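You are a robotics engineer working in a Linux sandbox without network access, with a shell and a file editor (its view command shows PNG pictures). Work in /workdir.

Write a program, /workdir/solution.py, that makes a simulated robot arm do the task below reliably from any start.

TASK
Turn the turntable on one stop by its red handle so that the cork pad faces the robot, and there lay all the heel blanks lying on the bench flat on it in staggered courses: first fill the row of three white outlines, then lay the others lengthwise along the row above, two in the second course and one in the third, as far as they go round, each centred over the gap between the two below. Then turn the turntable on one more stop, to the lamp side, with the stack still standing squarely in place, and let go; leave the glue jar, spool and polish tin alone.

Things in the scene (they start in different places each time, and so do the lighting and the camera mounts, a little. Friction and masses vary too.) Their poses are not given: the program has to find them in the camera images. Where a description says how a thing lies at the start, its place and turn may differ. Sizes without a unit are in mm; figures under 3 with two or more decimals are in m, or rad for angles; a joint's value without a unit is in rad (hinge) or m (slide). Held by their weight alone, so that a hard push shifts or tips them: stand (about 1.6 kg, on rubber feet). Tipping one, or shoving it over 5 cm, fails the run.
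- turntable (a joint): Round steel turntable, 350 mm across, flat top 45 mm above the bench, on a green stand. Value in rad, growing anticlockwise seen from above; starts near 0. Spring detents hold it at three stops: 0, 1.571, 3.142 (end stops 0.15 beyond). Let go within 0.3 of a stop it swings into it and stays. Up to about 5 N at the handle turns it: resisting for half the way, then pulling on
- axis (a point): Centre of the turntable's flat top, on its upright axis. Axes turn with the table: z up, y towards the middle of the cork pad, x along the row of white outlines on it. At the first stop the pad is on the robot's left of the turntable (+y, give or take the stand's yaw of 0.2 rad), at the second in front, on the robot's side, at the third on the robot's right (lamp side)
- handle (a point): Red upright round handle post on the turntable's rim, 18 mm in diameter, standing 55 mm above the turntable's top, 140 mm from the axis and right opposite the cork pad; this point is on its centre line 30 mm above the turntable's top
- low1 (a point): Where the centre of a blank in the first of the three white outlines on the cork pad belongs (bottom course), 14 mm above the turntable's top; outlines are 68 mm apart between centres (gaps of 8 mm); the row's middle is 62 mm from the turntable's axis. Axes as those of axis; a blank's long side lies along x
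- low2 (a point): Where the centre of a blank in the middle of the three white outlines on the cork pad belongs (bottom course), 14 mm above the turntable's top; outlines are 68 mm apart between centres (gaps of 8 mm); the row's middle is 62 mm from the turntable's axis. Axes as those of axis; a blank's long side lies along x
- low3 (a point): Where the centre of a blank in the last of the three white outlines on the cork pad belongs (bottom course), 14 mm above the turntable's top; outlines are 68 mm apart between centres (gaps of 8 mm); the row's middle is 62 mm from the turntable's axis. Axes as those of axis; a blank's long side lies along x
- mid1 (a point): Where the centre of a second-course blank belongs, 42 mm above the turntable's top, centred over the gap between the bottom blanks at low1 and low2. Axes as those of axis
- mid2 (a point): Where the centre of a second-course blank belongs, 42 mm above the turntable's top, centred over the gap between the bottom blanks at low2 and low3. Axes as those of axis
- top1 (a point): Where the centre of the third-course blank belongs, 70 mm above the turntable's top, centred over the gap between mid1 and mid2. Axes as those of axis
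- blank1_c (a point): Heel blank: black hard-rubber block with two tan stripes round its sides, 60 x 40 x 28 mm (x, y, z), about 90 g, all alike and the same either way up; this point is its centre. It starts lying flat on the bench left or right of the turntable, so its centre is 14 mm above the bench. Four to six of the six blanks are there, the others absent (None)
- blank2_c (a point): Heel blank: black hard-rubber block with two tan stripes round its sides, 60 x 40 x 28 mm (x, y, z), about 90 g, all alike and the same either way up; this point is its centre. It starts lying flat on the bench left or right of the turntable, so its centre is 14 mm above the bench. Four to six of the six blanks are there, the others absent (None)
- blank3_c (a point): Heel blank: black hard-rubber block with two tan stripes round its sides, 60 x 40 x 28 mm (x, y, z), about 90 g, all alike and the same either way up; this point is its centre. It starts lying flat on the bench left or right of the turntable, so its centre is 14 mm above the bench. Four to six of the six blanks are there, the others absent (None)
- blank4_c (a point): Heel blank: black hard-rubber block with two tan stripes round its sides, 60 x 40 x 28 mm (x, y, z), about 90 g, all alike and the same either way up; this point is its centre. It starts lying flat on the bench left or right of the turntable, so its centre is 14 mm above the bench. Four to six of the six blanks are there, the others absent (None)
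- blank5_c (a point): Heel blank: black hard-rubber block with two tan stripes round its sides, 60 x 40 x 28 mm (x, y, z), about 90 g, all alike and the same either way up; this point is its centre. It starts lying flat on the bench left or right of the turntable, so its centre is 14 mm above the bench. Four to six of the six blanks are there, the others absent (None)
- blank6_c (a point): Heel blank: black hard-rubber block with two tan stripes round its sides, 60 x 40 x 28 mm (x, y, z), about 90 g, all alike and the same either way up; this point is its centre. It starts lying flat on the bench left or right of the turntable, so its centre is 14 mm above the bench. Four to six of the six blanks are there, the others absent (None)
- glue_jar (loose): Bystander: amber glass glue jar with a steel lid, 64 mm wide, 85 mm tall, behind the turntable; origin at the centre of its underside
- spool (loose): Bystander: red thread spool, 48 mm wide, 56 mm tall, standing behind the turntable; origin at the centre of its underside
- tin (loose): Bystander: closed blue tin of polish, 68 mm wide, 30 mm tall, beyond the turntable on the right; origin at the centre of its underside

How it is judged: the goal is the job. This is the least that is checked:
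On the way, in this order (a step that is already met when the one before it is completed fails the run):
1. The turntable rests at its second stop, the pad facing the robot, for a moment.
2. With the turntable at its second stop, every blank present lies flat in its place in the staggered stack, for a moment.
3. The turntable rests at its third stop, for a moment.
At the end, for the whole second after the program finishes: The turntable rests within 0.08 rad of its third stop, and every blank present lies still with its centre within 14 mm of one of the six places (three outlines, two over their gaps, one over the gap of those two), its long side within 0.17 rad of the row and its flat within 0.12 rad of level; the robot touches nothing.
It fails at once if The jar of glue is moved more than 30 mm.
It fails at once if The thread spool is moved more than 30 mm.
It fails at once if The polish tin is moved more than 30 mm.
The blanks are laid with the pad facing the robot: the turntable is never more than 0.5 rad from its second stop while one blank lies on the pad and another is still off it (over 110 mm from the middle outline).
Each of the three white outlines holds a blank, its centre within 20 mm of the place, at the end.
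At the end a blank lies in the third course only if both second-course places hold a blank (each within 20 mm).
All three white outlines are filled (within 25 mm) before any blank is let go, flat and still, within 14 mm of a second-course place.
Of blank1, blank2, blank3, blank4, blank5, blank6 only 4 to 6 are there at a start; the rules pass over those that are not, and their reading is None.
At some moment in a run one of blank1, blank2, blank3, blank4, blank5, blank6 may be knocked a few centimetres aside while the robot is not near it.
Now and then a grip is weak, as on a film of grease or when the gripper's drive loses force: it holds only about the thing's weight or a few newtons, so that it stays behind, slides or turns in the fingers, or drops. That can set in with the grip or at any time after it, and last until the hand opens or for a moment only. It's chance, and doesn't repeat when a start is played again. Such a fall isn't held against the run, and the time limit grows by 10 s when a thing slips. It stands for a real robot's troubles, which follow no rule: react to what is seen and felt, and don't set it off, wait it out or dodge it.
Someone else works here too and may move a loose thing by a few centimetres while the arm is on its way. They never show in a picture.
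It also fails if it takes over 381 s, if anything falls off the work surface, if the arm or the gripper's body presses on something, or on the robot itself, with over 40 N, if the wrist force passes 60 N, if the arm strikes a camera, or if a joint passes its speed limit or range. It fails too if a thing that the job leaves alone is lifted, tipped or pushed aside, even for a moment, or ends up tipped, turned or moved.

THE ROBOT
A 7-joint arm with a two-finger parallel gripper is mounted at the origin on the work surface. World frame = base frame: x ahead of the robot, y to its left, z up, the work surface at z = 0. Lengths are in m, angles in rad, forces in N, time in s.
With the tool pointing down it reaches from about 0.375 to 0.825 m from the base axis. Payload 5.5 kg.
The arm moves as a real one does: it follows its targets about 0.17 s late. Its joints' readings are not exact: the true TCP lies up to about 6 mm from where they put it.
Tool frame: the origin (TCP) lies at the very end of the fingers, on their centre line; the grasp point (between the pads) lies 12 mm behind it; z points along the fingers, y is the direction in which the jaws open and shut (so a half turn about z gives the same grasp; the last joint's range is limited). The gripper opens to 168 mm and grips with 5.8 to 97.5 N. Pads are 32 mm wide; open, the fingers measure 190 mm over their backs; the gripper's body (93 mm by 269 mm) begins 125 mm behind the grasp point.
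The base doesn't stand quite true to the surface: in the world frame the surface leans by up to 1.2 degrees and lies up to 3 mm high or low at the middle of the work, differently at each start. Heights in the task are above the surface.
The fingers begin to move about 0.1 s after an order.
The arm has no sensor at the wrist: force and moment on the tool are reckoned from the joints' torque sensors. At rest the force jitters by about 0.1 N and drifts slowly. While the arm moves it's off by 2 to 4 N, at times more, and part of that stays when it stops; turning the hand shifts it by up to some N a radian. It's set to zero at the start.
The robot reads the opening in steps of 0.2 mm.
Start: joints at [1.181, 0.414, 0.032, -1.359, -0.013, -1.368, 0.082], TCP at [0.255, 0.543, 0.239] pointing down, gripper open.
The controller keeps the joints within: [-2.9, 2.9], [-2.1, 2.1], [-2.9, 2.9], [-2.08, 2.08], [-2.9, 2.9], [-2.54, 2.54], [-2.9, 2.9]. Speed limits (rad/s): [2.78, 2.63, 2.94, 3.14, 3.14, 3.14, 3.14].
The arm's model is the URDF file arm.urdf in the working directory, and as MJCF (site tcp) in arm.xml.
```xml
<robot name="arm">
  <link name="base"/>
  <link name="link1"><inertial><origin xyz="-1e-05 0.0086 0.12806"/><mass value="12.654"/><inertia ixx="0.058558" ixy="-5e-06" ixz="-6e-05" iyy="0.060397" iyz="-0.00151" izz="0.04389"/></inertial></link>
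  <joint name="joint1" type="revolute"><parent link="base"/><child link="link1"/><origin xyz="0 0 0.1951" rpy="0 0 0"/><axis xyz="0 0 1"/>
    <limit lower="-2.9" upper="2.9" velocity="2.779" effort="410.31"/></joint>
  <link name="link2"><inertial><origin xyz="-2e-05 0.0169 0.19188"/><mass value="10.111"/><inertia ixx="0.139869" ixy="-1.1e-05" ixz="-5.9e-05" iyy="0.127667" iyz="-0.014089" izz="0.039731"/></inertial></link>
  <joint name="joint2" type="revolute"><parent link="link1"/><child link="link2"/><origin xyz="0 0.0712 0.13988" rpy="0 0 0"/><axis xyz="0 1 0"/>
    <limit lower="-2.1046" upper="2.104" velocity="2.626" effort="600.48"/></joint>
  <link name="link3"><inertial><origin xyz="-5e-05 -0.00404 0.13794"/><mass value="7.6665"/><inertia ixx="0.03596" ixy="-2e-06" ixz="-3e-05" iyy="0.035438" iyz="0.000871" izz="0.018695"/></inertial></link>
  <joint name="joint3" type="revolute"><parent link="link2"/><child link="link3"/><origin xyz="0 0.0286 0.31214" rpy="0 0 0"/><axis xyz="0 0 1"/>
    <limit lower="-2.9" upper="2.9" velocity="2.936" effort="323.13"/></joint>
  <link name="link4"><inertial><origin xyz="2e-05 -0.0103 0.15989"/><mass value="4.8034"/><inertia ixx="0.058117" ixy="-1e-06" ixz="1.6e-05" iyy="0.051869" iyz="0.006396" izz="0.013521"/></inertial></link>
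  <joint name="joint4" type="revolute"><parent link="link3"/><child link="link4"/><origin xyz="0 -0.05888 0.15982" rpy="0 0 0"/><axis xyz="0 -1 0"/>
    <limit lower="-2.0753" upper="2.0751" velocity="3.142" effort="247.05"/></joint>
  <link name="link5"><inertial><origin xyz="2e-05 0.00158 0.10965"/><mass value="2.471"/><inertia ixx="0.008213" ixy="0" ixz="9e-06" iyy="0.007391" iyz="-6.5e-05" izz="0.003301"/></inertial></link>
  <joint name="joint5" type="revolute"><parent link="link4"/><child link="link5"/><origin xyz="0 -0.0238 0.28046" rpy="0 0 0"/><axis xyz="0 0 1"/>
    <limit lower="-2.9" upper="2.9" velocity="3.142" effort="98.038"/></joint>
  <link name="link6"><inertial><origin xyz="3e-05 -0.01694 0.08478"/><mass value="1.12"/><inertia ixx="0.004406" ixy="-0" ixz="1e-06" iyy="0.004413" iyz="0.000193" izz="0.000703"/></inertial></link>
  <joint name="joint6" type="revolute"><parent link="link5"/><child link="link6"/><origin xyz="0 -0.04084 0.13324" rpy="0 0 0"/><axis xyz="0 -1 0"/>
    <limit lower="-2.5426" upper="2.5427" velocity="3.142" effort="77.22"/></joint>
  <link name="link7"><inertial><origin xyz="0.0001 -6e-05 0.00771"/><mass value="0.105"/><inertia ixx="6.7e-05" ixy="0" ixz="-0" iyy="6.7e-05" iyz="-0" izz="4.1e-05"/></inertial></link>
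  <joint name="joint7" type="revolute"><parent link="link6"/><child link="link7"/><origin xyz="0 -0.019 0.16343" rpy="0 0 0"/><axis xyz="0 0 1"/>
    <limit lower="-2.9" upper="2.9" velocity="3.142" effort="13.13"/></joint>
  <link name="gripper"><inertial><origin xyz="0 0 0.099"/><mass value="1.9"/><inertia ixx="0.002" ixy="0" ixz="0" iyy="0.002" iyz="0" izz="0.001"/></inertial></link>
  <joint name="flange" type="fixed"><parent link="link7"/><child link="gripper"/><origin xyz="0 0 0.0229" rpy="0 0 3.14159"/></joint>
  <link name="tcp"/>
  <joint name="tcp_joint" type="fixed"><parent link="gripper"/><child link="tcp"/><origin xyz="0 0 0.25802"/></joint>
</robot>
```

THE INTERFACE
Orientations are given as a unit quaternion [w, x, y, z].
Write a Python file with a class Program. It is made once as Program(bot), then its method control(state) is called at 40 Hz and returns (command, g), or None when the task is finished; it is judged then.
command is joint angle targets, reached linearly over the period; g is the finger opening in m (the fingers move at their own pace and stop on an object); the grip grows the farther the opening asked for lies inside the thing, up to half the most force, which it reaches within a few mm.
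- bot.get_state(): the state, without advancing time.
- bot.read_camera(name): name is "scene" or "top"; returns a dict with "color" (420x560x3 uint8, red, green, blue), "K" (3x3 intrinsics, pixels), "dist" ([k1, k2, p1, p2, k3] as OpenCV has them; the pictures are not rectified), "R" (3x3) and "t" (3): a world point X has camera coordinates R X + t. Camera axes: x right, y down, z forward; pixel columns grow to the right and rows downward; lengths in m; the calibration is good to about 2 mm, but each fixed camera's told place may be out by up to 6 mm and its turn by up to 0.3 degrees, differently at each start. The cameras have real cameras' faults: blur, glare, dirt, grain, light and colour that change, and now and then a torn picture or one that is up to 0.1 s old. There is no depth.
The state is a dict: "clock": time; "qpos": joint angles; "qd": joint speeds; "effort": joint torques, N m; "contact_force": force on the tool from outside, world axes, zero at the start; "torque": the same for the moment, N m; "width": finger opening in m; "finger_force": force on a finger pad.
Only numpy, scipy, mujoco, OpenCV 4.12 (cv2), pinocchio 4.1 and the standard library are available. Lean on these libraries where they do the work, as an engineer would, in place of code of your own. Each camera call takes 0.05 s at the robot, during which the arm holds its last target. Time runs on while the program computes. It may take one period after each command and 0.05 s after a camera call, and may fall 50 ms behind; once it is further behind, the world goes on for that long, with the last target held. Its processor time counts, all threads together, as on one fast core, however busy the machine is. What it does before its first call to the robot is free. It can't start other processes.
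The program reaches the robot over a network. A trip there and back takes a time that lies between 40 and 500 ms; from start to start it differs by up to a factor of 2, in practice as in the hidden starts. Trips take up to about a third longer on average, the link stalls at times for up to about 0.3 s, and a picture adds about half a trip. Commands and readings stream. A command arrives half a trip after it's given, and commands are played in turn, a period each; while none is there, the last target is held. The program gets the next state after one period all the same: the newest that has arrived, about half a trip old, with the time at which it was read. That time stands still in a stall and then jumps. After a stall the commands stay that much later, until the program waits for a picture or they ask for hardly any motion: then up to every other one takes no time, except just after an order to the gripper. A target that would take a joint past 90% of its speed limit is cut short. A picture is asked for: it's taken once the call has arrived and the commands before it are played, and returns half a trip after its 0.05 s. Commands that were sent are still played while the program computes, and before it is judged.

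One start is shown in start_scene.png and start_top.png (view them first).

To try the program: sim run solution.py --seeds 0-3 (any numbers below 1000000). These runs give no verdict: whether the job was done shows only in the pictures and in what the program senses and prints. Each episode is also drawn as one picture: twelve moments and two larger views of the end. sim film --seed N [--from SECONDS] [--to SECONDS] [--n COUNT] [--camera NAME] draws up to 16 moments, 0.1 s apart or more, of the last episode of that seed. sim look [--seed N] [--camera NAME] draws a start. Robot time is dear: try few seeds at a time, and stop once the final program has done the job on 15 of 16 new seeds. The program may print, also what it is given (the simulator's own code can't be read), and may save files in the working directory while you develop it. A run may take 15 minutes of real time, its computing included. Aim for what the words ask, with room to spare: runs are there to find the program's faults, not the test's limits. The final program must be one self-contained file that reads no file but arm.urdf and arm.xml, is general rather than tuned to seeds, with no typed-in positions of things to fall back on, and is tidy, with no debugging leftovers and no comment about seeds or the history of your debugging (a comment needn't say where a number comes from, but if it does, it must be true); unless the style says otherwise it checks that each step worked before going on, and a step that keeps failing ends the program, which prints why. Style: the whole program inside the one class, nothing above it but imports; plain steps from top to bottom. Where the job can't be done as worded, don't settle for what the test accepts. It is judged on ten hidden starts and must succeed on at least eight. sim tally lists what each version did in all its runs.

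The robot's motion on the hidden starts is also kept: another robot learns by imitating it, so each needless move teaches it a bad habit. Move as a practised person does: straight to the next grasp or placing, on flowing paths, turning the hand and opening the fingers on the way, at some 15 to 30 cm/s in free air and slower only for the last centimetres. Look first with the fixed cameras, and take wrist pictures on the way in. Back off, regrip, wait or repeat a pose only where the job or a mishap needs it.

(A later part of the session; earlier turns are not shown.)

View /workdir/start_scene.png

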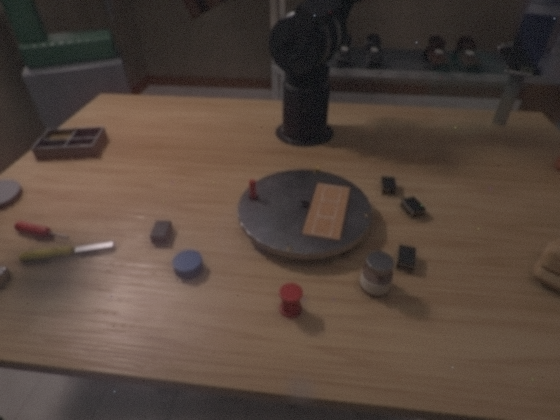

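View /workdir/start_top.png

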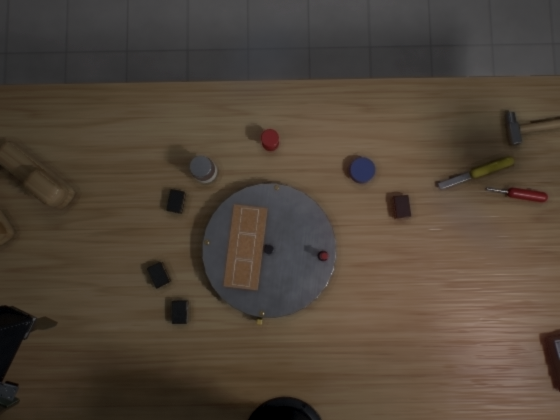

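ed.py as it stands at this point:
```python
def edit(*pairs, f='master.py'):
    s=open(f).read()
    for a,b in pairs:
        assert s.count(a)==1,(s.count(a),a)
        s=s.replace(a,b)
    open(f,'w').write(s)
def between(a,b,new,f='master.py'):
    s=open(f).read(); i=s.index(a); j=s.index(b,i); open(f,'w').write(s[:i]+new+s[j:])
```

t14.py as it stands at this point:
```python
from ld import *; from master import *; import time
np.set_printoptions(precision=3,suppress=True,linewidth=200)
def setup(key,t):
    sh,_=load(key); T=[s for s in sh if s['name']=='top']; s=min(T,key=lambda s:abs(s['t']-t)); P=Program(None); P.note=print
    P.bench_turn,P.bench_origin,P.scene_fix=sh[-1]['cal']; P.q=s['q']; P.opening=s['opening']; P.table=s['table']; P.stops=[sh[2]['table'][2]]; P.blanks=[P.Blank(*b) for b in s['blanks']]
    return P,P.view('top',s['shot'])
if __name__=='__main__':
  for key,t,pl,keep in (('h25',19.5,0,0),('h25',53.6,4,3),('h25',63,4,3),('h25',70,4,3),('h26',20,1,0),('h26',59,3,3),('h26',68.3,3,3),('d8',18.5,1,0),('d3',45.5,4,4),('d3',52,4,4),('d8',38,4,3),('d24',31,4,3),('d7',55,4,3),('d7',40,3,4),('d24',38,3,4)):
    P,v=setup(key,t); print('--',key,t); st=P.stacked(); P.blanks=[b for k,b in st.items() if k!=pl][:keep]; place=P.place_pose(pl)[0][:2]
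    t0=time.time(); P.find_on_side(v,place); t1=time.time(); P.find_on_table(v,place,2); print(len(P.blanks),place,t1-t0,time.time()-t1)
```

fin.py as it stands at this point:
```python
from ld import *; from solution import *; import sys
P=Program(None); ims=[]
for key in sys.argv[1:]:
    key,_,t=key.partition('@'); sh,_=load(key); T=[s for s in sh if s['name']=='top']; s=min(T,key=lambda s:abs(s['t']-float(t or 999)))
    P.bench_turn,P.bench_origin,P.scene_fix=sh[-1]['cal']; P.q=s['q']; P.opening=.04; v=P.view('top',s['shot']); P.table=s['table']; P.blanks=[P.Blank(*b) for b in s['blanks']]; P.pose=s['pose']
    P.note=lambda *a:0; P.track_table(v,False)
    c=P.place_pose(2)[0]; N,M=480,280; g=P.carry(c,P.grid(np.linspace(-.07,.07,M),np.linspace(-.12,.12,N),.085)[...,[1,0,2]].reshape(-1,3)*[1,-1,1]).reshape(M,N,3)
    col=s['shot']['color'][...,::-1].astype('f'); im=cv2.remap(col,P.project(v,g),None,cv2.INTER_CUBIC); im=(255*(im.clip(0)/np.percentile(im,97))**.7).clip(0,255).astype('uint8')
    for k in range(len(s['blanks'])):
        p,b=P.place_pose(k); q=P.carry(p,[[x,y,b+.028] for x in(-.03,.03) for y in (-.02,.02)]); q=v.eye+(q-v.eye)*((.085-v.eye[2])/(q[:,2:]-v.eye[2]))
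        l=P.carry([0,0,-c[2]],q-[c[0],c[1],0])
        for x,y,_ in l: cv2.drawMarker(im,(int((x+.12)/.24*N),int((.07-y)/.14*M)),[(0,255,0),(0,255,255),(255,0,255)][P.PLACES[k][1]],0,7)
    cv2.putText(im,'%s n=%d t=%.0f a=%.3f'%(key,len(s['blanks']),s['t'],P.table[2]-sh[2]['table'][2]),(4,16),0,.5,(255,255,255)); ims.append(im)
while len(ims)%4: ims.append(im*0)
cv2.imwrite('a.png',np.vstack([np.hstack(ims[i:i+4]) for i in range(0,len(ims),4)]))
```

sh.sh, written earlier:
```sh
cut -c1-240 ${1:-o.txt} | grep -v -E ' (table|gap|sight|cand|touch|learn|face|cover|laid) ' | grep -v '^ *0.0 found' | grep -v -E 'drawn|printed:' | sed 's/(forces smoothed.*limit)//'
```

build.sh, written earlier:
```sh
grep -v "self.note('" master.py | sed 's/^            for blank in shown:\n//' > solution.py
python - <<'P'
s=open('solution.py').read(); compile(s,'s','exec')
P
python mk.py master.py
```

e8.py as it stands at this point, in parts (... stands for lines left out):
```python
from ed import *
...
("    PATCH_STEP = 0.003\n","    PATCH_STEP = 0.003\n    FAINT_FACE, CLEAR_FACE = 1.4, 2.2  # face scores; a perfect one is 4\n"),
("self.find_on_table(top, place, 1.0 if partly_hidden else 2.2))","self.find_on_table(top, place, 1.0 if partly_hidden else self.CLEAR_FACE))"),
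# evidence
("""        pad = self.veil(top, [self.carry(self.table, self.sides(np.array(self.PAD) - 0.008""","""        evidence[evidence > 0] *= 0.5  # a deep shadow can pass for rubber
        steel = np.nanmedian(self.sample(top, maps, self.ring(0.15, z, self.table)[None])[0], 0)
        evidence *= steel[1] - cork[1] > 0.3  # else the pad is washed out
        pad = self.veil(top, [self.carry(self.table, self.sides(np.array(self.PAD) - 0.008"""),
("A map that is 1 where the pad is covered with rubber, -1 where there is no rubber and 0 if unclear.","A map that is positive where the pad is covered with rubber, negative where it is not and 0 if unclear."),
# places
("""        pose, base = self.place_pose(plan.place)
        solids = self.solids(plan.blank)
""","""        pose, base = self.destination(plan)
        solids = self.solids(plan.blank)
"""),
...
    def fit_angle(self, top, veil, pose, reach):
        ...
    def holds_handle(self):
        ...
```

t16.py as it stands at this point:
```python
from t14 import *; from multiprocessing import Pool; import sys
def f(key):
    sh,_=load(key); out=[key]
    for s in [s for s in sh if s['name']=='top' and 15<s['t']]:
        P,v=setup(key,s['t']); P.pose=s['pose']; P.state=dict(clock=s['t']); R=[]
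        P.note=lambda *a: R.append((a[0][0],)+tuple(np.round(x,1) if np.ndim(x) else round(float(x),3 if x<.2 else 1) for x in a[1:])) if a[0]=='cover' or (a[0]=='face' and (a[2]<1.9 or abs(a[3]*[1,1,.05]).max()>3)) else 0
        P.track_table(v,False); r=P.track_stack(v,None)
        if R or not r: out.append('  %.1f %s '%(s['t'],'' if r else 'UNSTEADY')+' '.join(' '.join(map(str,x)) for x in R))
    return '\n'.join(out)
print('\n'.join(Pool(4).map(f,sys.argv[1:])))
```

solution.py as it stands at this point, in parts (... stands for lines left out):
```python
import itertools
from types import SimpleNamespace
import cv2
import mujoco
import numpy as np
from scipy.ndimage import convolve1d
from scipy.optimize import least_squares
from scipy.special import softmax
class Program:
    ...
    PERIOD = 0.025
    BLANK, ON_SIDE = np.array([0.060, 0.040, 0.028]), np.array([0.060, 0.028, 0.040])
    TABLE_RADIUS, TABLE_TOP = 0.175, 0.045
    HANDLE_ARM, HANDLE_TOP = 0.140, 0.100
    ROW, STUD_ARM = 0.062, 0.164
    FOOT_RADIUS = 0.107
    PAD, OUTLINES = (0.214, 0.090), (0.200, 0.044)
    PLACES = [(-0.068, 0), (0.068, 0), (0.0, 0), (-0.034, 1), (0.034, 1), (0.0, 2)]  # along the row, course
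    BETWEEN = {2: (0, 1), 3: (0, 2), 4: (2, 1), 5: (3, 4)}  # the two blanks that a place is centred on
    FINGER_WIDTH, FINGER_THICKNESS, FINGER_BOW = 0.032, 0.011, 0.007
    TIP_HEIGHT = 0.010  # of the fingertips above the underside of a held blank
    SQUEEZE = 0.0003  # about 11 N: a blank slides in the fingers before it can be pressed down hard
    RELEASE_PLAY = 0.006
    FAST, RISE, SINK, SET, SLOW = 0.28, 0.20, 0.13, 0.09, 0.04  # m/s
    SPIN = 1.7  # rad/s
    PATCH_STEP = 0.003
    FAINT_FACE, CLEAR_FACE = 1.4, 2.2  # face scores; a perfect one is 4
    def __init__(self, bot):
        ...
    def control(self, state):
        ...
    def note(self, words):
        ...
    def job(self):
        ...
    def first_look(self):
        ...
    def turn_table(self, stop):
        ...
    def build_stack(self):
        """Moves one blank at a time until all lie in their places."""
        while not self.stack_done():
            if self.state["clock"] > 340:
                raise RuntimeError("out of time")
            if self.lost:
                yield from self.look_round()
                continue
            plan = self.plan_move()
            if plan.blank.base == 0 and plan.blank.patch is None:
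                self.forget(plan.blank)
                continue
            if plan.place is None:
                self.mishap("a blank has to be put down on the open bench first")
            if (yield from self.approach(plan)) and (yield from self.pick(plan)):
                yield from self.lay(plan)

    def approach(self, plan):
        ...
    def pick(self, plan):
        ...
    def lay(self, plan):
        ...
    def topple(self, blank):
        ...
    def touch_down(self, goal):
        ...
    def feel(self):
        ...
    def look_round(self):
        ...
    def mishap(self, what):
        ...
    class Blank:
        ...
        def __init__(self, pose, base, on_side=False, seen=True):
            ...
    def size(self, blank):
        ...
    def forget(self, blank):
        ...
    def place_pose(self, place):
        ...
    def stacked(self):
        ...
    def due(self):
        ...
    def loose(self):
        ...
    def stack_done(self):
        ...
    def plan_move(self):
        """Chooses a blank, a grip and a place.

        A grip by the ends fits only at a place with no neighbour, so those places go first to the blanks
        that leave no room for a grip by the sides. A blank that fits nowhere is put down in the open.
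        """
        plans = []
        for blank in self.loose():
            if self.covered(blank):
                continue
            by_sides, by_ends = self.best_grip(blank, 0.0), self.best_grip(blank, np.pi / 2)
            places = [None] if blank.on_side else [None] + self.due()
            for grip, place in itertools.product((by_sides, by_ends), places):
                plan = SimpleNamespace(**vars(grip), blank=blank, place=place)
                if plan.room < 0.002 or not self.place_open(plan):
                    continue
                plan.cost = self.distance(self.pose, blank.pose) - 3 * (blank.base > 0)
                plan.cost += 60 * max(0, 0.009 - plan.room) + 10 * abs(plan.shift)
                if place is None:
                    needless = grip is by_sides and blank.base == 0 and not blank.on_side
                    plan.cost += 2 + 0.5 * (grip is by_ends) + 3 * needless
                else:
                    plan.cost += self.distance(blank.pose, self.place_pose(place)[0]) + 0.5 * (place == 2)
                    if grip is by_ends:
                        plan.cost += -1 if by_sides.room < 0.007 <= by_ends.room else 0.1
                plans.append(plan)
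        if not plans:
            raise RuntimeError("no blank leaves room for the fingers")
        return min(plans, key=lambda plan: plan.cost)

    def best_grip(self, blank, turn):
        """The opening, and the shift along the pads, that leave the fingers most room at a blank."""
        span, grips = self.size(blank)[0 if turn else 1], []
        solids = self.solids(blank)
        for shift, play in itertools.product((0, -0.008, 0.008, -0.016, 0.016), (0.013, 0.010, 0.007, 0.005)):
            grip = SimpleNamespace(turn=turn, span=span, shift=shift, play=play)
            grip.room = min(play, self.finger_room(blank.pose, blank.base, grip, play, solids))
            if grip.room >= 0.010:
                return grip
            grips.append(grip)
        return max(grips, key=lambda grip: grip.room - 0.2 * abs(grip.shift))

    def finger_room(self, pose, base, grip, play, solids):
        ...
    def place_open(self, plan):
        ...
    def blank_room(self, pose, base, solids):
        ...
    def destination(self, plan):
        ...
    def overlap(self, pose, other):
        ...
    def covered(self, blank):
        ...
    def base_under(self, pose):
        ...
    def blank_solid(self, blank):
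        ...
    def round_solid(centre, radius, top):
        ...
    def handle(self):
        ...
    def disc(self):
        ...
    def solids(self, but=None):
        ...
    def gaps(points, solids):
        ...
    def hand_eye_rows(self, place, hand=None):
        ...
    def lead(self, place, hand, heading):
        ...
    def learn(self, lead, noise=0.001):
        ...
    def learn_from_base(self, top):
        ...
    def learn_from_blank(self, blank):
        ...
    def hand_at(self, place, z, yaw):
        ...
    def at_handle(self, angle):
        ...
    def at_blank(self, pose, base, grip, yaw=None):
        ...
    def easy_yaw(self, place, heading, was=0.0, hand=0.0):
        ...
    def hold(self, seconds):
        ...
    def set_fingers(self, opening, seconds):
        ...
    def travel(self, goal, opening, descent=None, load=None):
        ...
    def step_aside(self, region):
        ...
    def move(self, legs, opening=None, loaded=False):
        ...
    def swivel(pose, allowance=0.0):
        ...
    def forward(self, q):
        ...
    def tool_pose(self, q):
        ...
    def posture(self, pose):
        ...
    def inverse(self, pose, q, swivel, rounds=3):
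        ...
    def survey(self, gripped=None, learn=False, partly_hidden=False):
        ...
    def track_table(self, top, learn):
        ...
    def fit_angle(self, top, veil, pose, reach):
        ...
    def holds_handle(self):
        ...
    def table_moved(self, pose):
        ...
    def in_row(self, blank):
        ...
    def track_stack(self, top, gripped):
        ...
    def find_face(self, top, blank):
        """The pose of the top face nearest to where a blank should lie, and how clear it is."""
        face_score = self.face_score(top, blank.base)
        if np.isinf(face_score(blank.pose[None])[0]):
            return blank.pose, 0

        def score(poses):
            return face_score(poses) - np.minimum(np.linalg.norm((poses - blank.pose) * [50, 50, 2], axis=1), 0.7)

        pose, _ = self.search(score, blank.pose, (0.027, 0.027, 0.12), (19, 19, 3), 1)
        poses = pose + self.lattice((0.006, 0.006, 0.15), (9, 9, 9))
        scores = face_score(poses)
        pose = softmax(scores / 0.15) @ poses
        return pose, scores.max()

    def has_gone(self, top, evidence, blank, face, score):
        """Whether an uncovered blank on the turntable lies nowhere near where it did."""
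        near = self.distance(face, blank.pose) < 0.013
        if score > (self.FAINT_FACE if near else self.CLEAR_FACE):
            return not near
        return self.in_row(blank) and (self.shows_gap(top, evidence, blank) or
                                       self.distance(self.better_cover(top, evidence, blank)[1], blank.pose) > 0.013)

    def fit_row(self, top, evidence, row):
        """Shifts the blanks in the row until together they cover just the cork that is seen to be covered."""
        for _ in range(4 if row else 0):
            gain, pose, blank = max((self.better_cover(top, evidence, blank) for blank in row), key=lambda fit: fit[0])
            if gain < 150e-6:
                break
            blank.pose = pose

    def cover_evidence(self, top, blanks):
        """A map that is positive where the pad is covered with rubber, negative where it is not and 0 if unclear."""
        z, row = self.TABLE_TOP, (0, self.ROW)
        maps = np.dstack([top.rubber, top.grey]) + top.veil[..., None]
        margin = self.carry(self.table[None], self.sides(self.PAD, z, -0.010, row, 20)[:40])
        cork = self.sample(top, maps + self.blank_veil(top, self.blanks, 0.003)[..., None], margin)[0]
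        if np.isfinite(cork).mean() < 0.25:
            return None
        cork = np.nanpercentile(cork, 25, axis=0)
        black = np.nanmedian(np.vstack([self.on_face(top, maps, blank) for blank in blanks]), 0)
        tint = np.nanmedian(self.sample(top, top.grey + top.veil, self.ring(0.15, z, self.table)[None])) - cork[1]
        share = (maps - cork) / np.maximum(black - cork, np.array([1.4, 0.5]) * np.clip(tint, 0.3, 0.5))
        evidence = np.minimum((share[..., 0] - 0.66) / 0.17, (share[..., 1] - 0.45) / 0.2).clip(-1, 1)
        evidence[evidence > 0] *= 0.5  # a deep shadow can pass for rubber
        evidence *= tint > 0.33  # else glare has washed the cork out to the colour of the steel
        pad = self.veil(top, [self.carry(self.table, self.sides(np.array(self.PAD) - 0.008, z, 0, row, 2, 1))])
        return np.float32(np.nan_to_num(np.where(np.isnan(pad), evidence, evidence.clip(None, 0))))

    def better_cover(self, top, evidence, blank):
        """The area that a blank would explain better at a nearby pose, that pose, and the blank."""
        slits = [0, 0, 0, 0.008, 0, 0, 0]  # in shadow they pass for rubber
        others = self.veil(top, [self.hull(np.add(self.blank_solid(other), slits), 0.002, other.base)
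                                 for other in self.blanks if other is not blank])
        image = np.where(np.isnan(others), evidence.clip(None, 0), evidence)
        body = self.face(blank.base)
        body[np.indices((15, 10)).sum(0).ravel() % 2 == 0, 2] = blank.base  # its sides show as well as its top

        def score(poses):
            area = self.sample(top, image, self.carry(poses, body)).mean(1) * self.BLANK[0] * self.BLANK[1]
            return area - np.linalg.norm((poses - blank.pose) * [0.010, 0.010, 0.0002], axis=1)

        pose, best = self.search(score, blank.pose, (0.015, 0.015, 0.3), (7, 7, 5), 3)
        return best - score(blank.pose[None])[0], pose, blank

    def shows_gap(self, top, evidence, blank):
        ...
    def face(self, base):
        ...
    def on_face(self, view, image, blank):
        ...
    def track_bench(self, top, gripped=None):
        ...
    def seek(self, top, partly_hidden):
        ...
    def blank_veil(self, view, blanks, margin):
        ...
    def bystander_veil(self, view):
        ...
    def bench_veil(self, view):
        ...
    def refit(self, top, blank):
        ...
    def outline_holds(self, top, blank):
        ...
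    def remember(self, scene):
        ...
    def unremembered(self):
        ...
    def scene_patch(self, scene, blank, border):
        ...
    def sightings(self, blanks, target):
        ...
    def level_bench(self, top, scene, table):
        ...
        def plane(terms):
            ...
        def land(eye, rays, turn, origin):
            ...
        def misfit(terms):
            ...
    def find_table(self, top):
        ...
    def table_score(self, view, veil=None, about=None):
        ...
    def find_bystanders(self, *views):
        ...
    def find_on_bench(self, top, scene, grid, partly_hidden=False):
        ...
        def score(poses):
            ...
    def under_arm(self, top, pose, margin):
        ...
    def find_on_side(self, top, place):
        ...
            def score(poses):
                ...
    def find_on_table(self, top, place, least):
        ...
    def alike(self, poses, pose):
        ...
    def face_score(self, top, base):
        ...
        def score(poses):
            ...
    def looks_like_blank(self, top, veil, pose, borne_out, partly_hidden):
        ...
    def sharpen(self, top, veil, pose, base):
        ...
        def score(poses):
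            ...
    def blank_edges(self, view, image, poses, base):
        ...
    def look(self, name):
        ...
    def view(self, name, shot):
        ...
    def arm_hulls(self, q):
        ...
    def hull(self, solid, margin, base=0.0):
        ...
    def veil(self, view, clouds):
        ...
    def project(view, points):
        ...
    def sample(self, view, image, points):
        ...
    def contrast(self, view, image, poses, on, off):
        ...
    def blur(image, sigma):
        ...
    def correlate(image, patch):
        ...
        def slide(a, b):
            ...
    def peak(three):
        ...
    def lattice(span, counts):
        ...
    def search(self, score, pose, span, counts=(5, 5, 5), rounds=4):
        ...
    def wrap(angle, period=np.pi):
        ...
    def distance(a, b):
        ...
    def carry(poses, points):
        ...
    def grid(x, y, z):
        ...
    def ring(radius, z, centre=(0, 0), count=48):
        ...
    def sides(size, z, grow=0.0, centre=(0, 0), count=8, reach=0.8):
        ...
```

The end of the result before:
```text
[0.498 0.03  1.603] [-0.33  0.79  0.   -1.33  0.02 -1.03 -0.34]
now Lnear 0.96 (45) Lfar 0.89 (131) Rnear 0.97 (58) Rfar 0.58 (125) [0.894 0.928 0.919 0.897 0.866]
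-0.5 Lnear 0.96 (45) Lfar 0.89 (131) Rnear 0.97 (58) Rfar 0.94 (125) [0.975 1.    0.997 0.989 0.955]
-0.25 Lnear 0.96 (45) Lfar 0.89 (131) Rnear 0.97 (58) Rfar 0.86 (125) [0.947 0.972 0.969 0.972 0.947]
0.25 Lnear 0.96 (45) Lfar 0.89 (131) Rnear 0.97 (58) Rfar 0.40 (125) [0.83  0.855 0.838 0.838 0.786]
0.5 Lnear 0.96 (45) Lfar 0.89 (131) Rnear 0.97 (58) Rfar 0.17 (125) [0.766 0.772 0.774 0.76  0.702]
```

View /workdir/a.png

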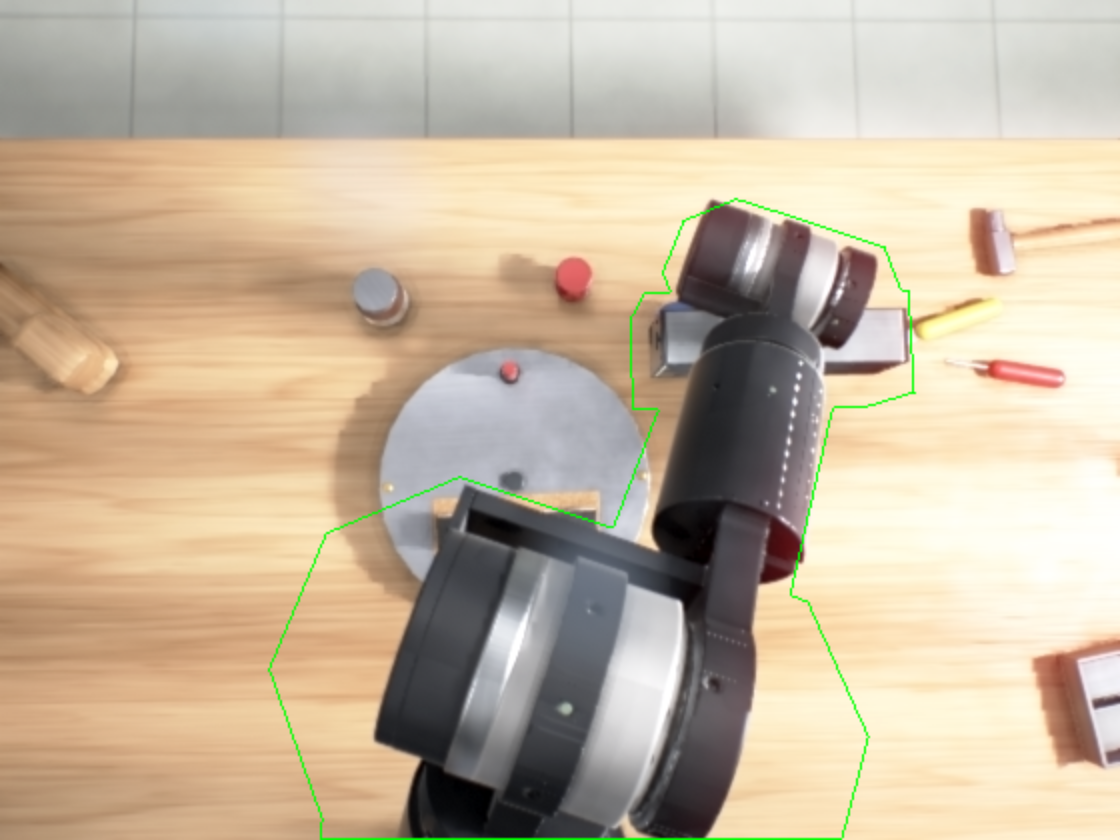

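```bash
cd /workdir && cat > e9.py <<'E'
from ed import *
between("        slits = [0, 0, 0, 0.008","        body = self.face(blank.base)","")
edit(("self.sample(top, image, self.carry(poses, body))","self.sample(top, evidence, self.carry(poses, body))"),
("        evidence[evidence > 0] *= 0.5  # a deep shadow can pass for rubber\n",""),
("A map that is positive where the pad is covered with rubber, negative where it is not and 0 if unclear.","A map that is 1 where the pad is covered with rubber, -1 where there is no rubber and 0 if unclear."),
("[0.010, 0.010, 0.0002]","[0.008, 0.008, 0.0002]"),
('"""Shifts the blanks in the row until together they cover just the cork that is seen to be covered."""','"""Shifts the blanks in the row off any cork that is seen to be bare."""'),
("""        if np.isinf(face_score(blank.pose[None])[0]):
            return blank.pose, 0
""","""        if np.isinf(face_score(blank.pose[None])[0]):
            return blank.pose, np.nan
"""),
("and how clear it is.\"\"\"","and its score, or NaN if hidden.\"\"\""),
("""            return not near
""","""            return not near
        if blank.base > self.TABLE_TOP and score < self.FAINT_FACE and evidence.any():
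            return True
"""),
("""            places = [None] if blank.on_side else [None] + self.due()
""","""            places = [None] if blank.on_side else [None] + self.due()
            hidden = self.row_hidden(self.at_blank(blank.pose, blank.base, by_sides))
"""),
("- 3 * (blank.base > 0)\n","- 3 * (blank.base > 0) - min(0.7, 3 * hidden)\n"),
("""is put down in the open.
""","""is put down in the open.
        Those at which the arm hides the row go early, so that the stack can be checked before it is built on.
"""),
("    def best_grip(",'''    def row_hidden(self, hand):
        """The share of the row that the arm hides from the top camera with the hand at that pose."""
        top = self.views["top"]
        row = self.carry(self.table[None], self.sides(self.OUTLINES, 0.09, 0.005, (0, self.ROW), reach=1))
        return np.isnan(self.sample(top, self.veil(top, self.arm_hulls(self.posture(hand))), row)).mean()

    def best_grip('''))
E
python e9.py; grep -n "def better_cover" -A 13 master.py; sed -i 's/a\[2\]<1.9 or abs(a\[3\]\*\[1,1,.05\]).max()>3/a[2]<1.9 or abs(a[3]*[1,1,.05]).max()>5/' t16.py; python t16.py d3 d7 d8 d24 g5625 g5955 g5850 x5843 x5636 x5680 y309 y312 0.5593 0.5805 0.5843 0.5636 0.5680 | cut -c1-200
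```

```text
797:    def better_cover(self, top, evidence, blank):
798-        """The area that a blank would explain better at a nearby pose, that pose, and the blank."""
799-        body = self.face(blank.base)
800-        body[np.indices((15, 10)).sum(0).ravel() % 2 == 0, 2] = blank.base  # its sides show as well as its top
801-
802-        def score(poses):
803-            area = self.sample(top, evidence, self.carry(poses, body)).mean(1) * self.BLANK[0] * self.BLANK[1]
804-            return area - np.linalg.norm((poses - blank.pose) * [0.008, 0.008, 0.0002], axis=1)
805-
806-        pose, best = self.search(score, blank.pose, (0.015, 0.015, 0.3), (7, 7, 5), 3)
807-        return best - score(blank.pose[None])[0], pose, blank
808-
809-    def shows_gap(self, top, evidence, blank):
810-        """Whether bare cork, or the slit between two blanks, shows where a blank's face should be."""
d3
  45.2 UNSTEADY f 0.073 1.5 [32.3  3.7 74.1]
  45.4 UNSTEADY f 0.073 1.5 [32.3  3.5 70.4]
  45.6 UNSTEADY f 0.045 3.3 [ -11.1  -17.7 -225.4]
  46.1  c 233.2 0.045 [-7.4  3.  36. ] c 157.3 0.045 [4.2 1.2 0. ]
  51.8  c 217.9 0.045 [-2.2  4.2 -6. ]
  54.9 UNSTEADY c 291.0 0.045 [  0.  -20.6   0. ]
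  61.9  c 422.8 0.045 [  7.2   1.2 -36. ]
d7
  40.3 UNSTEADY c 479.8 0.045 [ -5.8 -19.8 126. ]
  41.6 UNSTEADY c 525.2 0.045 [ -5.8 -10.8 150. ]
  42.0 UNSTEADY c 525.5 0.045 [ -5.8 -11.2 126. ]
  42.3 UNSTEADY c 516.6 0.045 [ -5.8 -11.2 126. ]
  47.8 UNSTEADY c 186.8 0.045 [ -2.  -7. 120.]
  48.0 UNSTEADY c 187.4 0.045 [ -2.   -6.2 120. ]
d8
  18.3 UNSTEADY f 0.045 -2.947 [  1.9  -2.4 -19.8]
  18.6 UNSTEADY f 0.045 -3.323 [ -0.3  -3.  -16.6]
  45.0  c 193.1 0.045 [ 3.   3.2 24. ]
  51.2 UNSTEADY c 406.0 0.045 [  3.8 -13.    0. ]
  53.6 UNSTEADY f 0.073 1.8 [26.1  6.5 37.2] f 0.073 2.5 [5.2 2.7 9. ]
  54.9  f 0.073 1.8 [-3.5  2.4  8.1]
d24
  38.1 UNSTEADY f 0.045 2.9 [ -0.3  -6.8 -16.9] c 240.6 0.045 [ 3.  0. 90.]
g5625
  19.2 UNSTEADY f 0.045 2.7 [ 20.5   2.3 -98.3]
  19.4 UNSTEADY f 0.045 2.7 [ 20.8   2.  -98.4]
  50.5 UNSTEADY f 0.073 2.5 [ 2.4 29.4 65.7]
  50.7 UNSTEADY f 0.073 2.7 [ -0.9 -31.2  23.3]
  78.1 UNSTEADY c 378.6 0.073 [  0. -13.  24.]
  80.3  c 278.9 0.045 [  6.2   0.8 -60. ]
  81.5  c 289.8 0.045 [  5.4   0.8 -36. ]
g5955
  65.3  f 0.073 3.1 [-3.4 -5.4 -9.2]
  68.7  f 0.073 2.1 [ -5.7  -4.9 -52.9] c 363.4 0.073 [ -4.2   3.  -60. ] c 218.0 0.045 [ -3.  -6. -54.]
  69.0  f 0.073 3.0 [ -3.5  -5.6 -22.1]
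  72.0  f 0.073 3.0 [ -3.3  -5.6 -12.4]
  79.8  c 417.1 0.045 [-2.  5. 12.] c 341.9 0.045 [ -5.   5. -24.] c 328.2 0.045 [  6.6   2.2 -84. ]
g5850
  50.4  c 222.4 0.045 [-5.2  3.   0. ]
x5843
  26.0  f 0.045 2.7 [  0.7  -2.8 143.9] f 0.045 3.1 [-2.   5.2 27.7]
  32.6  f 0.045 3.0 [  0.1   2.8 129.4]
  46.2 UNSTEADY c 477.4 0.045 [ 0.8 19.  60. ]
  46.9 UNSTEADY c 429.3 0.045 [ 0.8 17.4 78. ]
  50.1 UNSTEADY c 177.4 0.045 [ -0.8  11.6 -24. ]
  53.6  f 0.073 2.5 [ 1.  -6.  -8.3]
  57.5 UNSTEADY f 0.073 2.8 [  1.  -28.9  68.4]
  83.4 UNSTEADY f 0.073 2.8 [  0.8 -28.8  79.8]
  93.4 UNSTEADY f 0.073 2.7 [  2.3 -28.   15.9]
  100.8 UNSTEADY 
  101.4 UNSTEADY 
x5636
  40.2 UNSTEADY c 1052.6 0.045 [ 10.8  10.  114. ]
  42.6 UNSTEADY f 0.073 2.4 [-5.8  4.7 56.7] c 347.1 0.045 [ -3.8   5.  174. ] c 306.4 0.045 [ 8.   0.8 60. ]
  43.0 UNSTEADY f 0.073 2.2 [ -5.9   5.6 146. ] c 569.0 0.073 [  4.4   8.  240. ] c 331.6 0.045 [ 8.   0.8 48. ] c 294.2 0.045 [ -1.8   5.  114. ]
  43.4 UNSTEADY f 0.045 2.2 [ -1.    6.5 139.6] f 0.045 2.2 [29.7 -0.1 53. ]
  45.4 UNSTEADY f 0.045 1.7 [ -1.5   6.2 125.5] f 0.045 2.5 [28.9  0.1 66.9]
  45.9 UNSTEADY f 0.045 1.4 [ -1.1   5.4 143.3] f 0.045 2.5 [ 29.5  -0.5 110.9]
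  62.4  f 0.045 2.5 [-1.5  6.4 15.7]
x5680
  28.6  f 0.045 1.6 [ 0.5 -0.8 22.6]
  28.8  f 0.045 1.6 [ 0.7 -0.7 21.5]
  32.6  f 0.045 1.9 [ 1.3 -1.5 29.9]
  36.9  f 0.045 0.6 [ 1.6 -1.  -3.6]
  37.2  f 0.045 1.8 [ 2.  -1.1 -2.5]
  43.6  f 0.045 1.8 [-0.4 -0.3  8.6]
  47.0  f 0.045 1.7 [ 2.1  9.1 -6.7]
  47.3  f 0.045 2.2 [ 1.9  7.8 -3.6] c 378.8 0.045 [  2.   7. -24.]
  53.8  f 0.045 1.2 [-0.1  0.8  1.2] f 0.045 1.1 [-0.3  3.9 -4.3] f 0.045 -3.151 [-0.6  1.8  2.2]
  54.1  f 0.045 -0.877 [0.2 2.2 4.9]
  59.5  f 0.045 1.4 [-0.2  0.7  2.7]
  62.9  f 0.045 1.6 [0.2 0.5 0.6] f 0.045 1.6 [ 0.4  1.3 -7.8]
  65.5  f 0.045 0.4 [0.7 0.2 4.9] f 0.045 0.7 [ 0.6  1.3 -5.8]
  70.5  f 0.045 1.4 [-0.1  0.5  0.6] f 0.045 1.2 [  0.3   1.5 -15.7]
  71.4  f 0.045 -0.381 [ 0.5 -1.4  8.3] f 0.045 -0.012 [  0.4   3.  -14.2]
y309
  17.5  f 0.045 2.9 [ 0.8  5.8 13.6]
  51.4 UNSTEADY f 0.101 1.0 [30.4  4.3 46.6]
  52.6 UNSTEADY f 0.101 1.0 [30.4  4.2 47.2]
y312
  24.9 UNSTEADY f 0.045 3.1 [-20.3  22.  -25.7]
  25.1 UNSTEADY f 0.045 3.3 [-20.8  21.4 -12.5]
  25.3 UNSTEADY f 0.045 3.6 [ -6.2   3.9 193.3]
  31.9 UNSTEADY 
  44.7  c 628.1 0.045 [ 6.6  4.2 36. ] c 578.6 0.045 [ 1.4  5.8 24. ]
0.5593
  18.9  f 0.045 3.2 [-0.9  6.  -7.9]
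  19.5  f 0.045 3.2 [-0.9  6.  -6.3]
  51.0 UNSTEADY c 745.4 0.045 [ 17.    0.8 -90. ] c 385.1 0.045 [-19.  -5.  60.]
  52.2 UNSTEADY c 382.5 0.045 [-17.4  -4.2  60. ] c 195.2 0.045 [9.6 0.8 0. ]
0.5805
  18.7  f 0.045 2.9 [-1.3  5.7 -0.8]
  39.9  c 396.1 0.045 [  1.6   4.2 -24. ] c 331.0 0.045 [-7.  5.  0.]
  41.2  c 311.3 0.045 [-7.8  5.  24. ]
0.5843
  46.2 UNSTEADY c 417.1 0.045 [ -0.8  15.  -24. ]
  51.8 UNSTEADY c 333.9 0.045 [  0.  15. -90.] c 182.8 0.073 [  1.2  -6.2 -60. ]
  54.2 UNSTEADY c 701.2 0.045 [ -7.2   5.  -36. ] c 606.5 0.045 [ 10.    4.2 -90. ] c 500.2 0.073 [5.6 6.2 0. ] c 441.0 0.073 [0. 5. 0.]
  55.6  c 257.6 0.101 [ 3.2  4.2 36. ] c 195.9 0.045 [ -1.6   3.  -24. ]
0.5636
  21.1  f 0.045 3.4 [1.2 6.7 3.8]
  40.9 UNSTEADY c 832.8 0.045 [  8.    7.8 114. ]
  41.2  c 915.2 0.045 [ 8.  7. 90.]
  47.5 UNSTEADY 
  47.9  f 0.045 1.4 [  4.5  -4.4 188.1] f 0.045 1.8 [ -2.2   0.2 -25.5]
  58.1 UNSTEADY f 0.045 2.8 [-4.7 -7.1 38.8]
  58.5  f 0.045 1.9 [ -4.2   3.4 -52.8] f 0.045 1.1 [ 25.3 -16.8 -22. ]
  66.2  f 0.045 2.5 [ 5.5  3.5 38.4] c 217.2 0.045 [ 6.8  0.  24. ]
  67.6  c 231.9 0.045 [ 7.2  0.  24. ]
0.5680
  27.0  f 0.045 0.8 [-0.3 -1.1 -5.6] f 0.045 0.7 [  1.1  10.3 -10.6]
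  33.6  f 0.045 -1.29 [-0.4  3.3  9.9]
  41.4  f 0.045 -0.021 [  3.5  -0.1 -26.2]
  42.6  f 0.045 -1.64 [ 3.7  0.2 -9.5]
```

```bash
cd /workdir && cat > e10.py <<'E'
from ed import *
edit(("        body = self.face(blank.base)\n","""        slits = [0, 0, 0, 0.008, 0, 0, 0]  # in shadow they pass for rubber
        others = self.veil(top, [self.hull(np.add(self.blank_solid(other), slits), 0.002, other.base)
                                 for other in self.blanks if other is not blank])
        image = np.where(np.isnan(others), evidence.clip(None, 0), evidence)
        body = self.face(blank.base)
"""),("self.sample(top, evidence, self.carry(poses, body))","self.sample(top, image, self.carry(poses, body))"),
("        evidence *= tint > 0.33","        evidence[evidence > 0] *= 0.5  # a deep shadow can pass for rubber\n        evidence *= tint > 0.33"),
("A map that is 1 where the pad is covered with rubber, -1 where there is no rubber and 0 if unclear.","A map that is positive where the pad is covered with rubber, negative where it is not and 0 if unclear."),
("[0.008, 0.008, 0.0002]","[0.010, 0.010, 0.0002]"))
E
python e10.py; cat > t27.py <<'E'
from t14 import *; from multiprocessing import Pool; import master
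src=open('master.py').read()
TRUE={'d7':(39,41),'d24':(37.5,38.5),'x5843':(46,47.2),'x5636':(40,42.8),'0.5636':(40.5,41)}
END={'d3':44,'d7':41,'d24':38.5,'x5843':47.2,'x5636':42.8,'0.5636':41,'0.5843':45,'y309':41}
V=[(.5,.01),(.25,.01),(.25,.006),(.1,.006),(0,.006)]
C=[]
for w,r in V:
    ns={}; exec(src.replace('> 0] *= 0.5',f'> 0] *= {w}').replace('[0.010, 0.010, 0.0002]',f'[{r},{r},{r*.02}]').replace('gain < 150e-6','gain < 60e-6'),ns); C.append(ns['Program'])
def f(key):
    sh,_=load(key); out=[]
    for s in [s for s in sh if s['name']=='top' and 15<s['t']<END.get(key,999)]:
        row=[]
        for cls in C:
            P,v=setup(key,s['t']); P.__class__=cls; P.pose=s['pose']; P.state=dict(clock=s['t']); R=[(0,0,0)]
            P.note=lambda *a: R.append((round(a[1]),round(np.hypot(*a[3][:2])),round(a[3][2]/10))) if a[0]=='cover' else 0
            P.track_table(v,False); P.track_stack(v,None); row.append(max(R))
        a,b=TRUE.get(key,(0,0))
        if max(row)[0]>110 or a<s['t']<b: out.append('%s %s %.1f %s'%('TRUE ' if a<s['t']<b else 'quiet',key,s['t'],row))
    return out
print(V); print('\n'.join(sorted(sum(Pool(4).map(f,'d3 d7 d8 d24 g5625 g5655 g5955 g5850 x5843 x5636 y309 y312 0.5593 0.5805 0.5843 0.5636'.split()),[]))))
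E
python t27.py
```

```text
[(0.5, 0.01), (0.25, 0.01), (0.25, 0.006), (0.1, 0.006), (0, 0.006)]
TRUE  0.5636 40.9 [(445, 9, 14), (405, 9, 13), (442, 9, 13), (430, 11, 13), (421, 16, 13)]
TRUE  d24 38.1 [(186, 6, 8), (130, 5, 9), (150, 5, 9), (120, 3, 9), (114, 4, 14)]
TRUE  d7 40.3 [(200, 5, 9), (190, 5, 9), (221, 8, 11), (233, 8, 11), (242, 9, 11)]
TRUE  x5636 40.2 [(599, 11, 9), (512, 11, 10), (560, 13, 9), (522, 13, 10), (494, 18, 10)]
TRUE  x5636 42.6 [(282, 7, 4), (180, 7, 3), (208, 7, 4), (147, 7, 3), (119, 4, 11)]
TRUE  x5843 46.2 [(179, 6, 9), (173, 6, 9), (199, 6, 13), (196, 8, 13), (199, 9, 13)]
TRUE  x5843 46.9 [(178, 5, 7), (168, 5, 7), (191, 5, 13), (188, 6, 15), (187, 8, 15)]
quiet 0.5593 51.0 [(234, 8, -9), (234, 9, -9), (269, 8, -9), (272, 11, -11), (275, 11, -11)]
quiet 0.5805 39.9 [(229, 4, -5), (188, 4, -2), (206, 5, -2), (182, 4, -2), (170, 4, 0)]
quiet 0.5805 41.2 [(111, 3, 2), (109, 3, 2), (124, 4, 0), (124, 4, 0), (125, 6, 2)]
quiet d8 45.0 [(100, 3, 2), (97, 3, 2), (110, 3, 2), (111, 3, 2), (112, 3, 2)]
quiet d8 53.6 [(183, 4, 0), (169, 3, -2), (185, 4, 0), (177, 4, -2), (172, 4, -2)]
quiet g5955 68.7 [(139, 9, -4), (108, 4, -4), (133, 8, -4), (123, 4, -4), (123, 4, -4)]
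quiet g5955 79.8 [(185, 4, 4), (185, 4, 4), (202, 4, 4), (202, 4, 4), (202, 4, 4)]
quiet y312 31.9 [(132, 3, -3), (101, 3, 0), (113, 3, -2), (94, 3, 0), (81, 3, 1)]
quiet y312 44.7 [(301, 6, 0), (279, 6, 2), (304, 6, 0), (288, 6, 4), (284, 8, 4)]
```

```bash
cd /workdir && python - <<'E'
from ed import *
edit(("        evidence[evidence > 0] *= 0.5","""        rubber = np.float32(np.nan_to_num(share[..., 0], nan=1))
        blurred = (rubber > 0.3) & (cv2.erode(rubber, np.ones((5, 5))) < 0.2)  # bright cork bleeds over a dark edge
        evidence[blurred] = evidence[blurred].clip(0)
        evidence[evidence > 0] *= 0.5"""))
E
sed -i 's/^V=.*/V=[(.5,.01),(.3,.008),(.5,.006)]/' t27.py; python t27.py; python fin.py 0.5593@51 0.5805@39.9 y312@44.7 d7@40.3
```

View /workdir/a.png

```text
[(0.5, 0.01), (0.3, 0.008), (0.5, 0.006)]
TRUE  0.5636 40.9 [(382, 8, 7), (361, 8, 11), (414, 9, 5)]
TRUE  d24 38.1 [(147, 6, 2), (110, 6, 2), (170, 6, 2)]
TRUE  d7 40.3 [(105, 5, 8), (106, 4, 9), (123, 4, 9)]
TRUE  x5636 40.2 [(498, 10, 9), (447, 10, 9), (539, 10, 9)]
TRUE  x5636 42.6 [(206, 7, 4), (138, 7, 3), (235, 7, 4)]
TRUE  x5843 46.2 [(130, 5, 7), (136, 6, 9), (153, 6, 9)]
TRUE  x5843 46.9 [(116, 5, 7), (119, 5, 7), (138, 5, 7)]
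quiet 0.5593 51.0 [(178, 7, -8), (192, 7, -8), (207, 7, -8)]
quiet g5625 59.3 [(116, 3, -2), (83, 3, -4), (77, 11, 0)]
quiet y312 44.7 [(183, 4, 5), (176, 4, 5), (200, 4, 4)]
```

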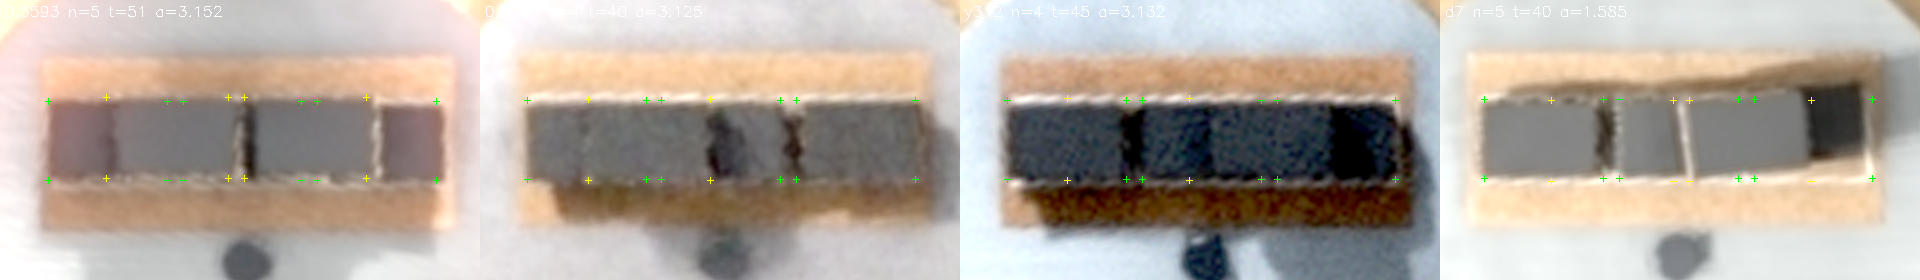

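```bash
cd /workdir && python - <<'E'
from ed import *
edit(("gain < 150e-6","gain < 110e-6"),("[0.010, 0.010, 0.0002]","[0.008, 0.008, 0.0002]"),
("""        if not plans:
            raise RuntimeError("no blank leaves room for the fingers")
        return min(plans, key=lambda plan: plan.cost)
""","""        return min(plans, key=lambda plan: plan.cost, default=None)
"""),
('"""Chooses a blank, a grip and a place.\n','"""Chooses a blank, a grip and a place, or gives None if no blank leaves room for the fingers.\n'),
("""            plan = self.plan_move()
""","""            plan = self.plan_move()
            if plan is None:
                self.mishap("no blank leaves room for the fingers, looking again")
                self.forget(max(self.loose(), key=lambda blank: (blank.base, blank.on_side)))
                continue
"""))
E
sh build.sh; awk 'length>120{print NR": "$0}' solution.py; sim run dev.py --seeds 309,312 > o.txt; sh sh.sh;  python fin.py $(grep file o.txt | awk '{print $2}')
```

View /workdir/a.png

```text
seed 309: ran (70.93 s, 1.74 s of it while the program computed)
  peaks : {'wrist_N': 20.36, 'joint_speed': 0.66}; upsets: ['blank2 knocked at 47.9 s']
    file 0.5791
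    0.0 6 blanks found
    8.4 plan [ 0.647  -0.2643  0.0055] 0 0.0 0 0.013 0.013
    14.3 plan [0.4982 0.2925 0.4624] 1 0.0 0 0.013 0.013
    20.3 plan [ 0.5952  0.2693 -0.0264] 2 0.0 0 0.013 0.013
    26.5 plan [0.3642 0.3333 0.233 ] 4 0.0 0 0.013 0.013
    32.6 plan [ 0.4903 -0.3028  0.227 ] 3 0.0 0 0.013 0.013
    39.3 plan [ 0.3628 -0.3136  0.385 ] 5 0.0 0 0.013 0.013
    50.8 the stack has been disturbed
    50.8 scand 0.0 [0.6268 0.1119 0.607 ] 0.045
    50.8 tcand 3.1761 [ 0.4748 -0.1005  2.9925] 0.045 [3.1179 3.0181 1.0997]
    53.3 the stack is out of place after the turn, turning back
    58.3 plan [0.3681 0.0543 1.4327] 5 1.5708 0 0.013 0.013
    69.2 done: turned by 3.14 rad, blanks seen within 4 mm
seed 312: ran (48.58 s, 1.81 s of it while the program computed)
  peaks : {'wrist_N': 18.6, 'joint_speed': 0.66}; upsets: ['blank1 was moved 31 mm at 2.4 s', 'blank2 knocked at 23.5 s']
    file 0.5677
    0.0 4 blanks found
    5.6 a blank is not where it was
    5.6 scand 0.1464 [0.2753 0.1157 1.5833] 0.0
    5.6 found [0.3569 0.2951 0.3882] 0.0
    5.6 a blank is not where it was
    5.6 scand 0.0562 [0.4959 0.1644 0.3491] 0.045
    5.6 found [0.3526 0.2915 0.3916] 0.0
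    10.8 plan [ 0.5274  0.2368 -0.2111] 1 0.0 0 0.01 0.01
    16.5 plan [ 0.563  -0.2654  0.2366] 0 0.0 0 0.013 0.013
    22.4 plan [ 0.3462 -0.2824  0.126 ] 2 0.0 0 0.013 0.013
    25.6 the stack has been disturbed
    25.6 scand 0.1804 [0.6378 0.1493 2.618 ] 0.045
    25.6 tcand 3.1708 [0.4881 0.1102 1.2946] 0.045 [3.1034 2.7729 2.3298]
    30.1 plan [0.4863 0.1106 1.3117] 1 0.0 0 0.013 0.013
    34.5 plan [0.3524 0.2922 0.38  ] 4 0.0 0 0.013 0.013
    46.7 done: turned by 3.14 rad, blanks seen within 4 mm
2 run
```

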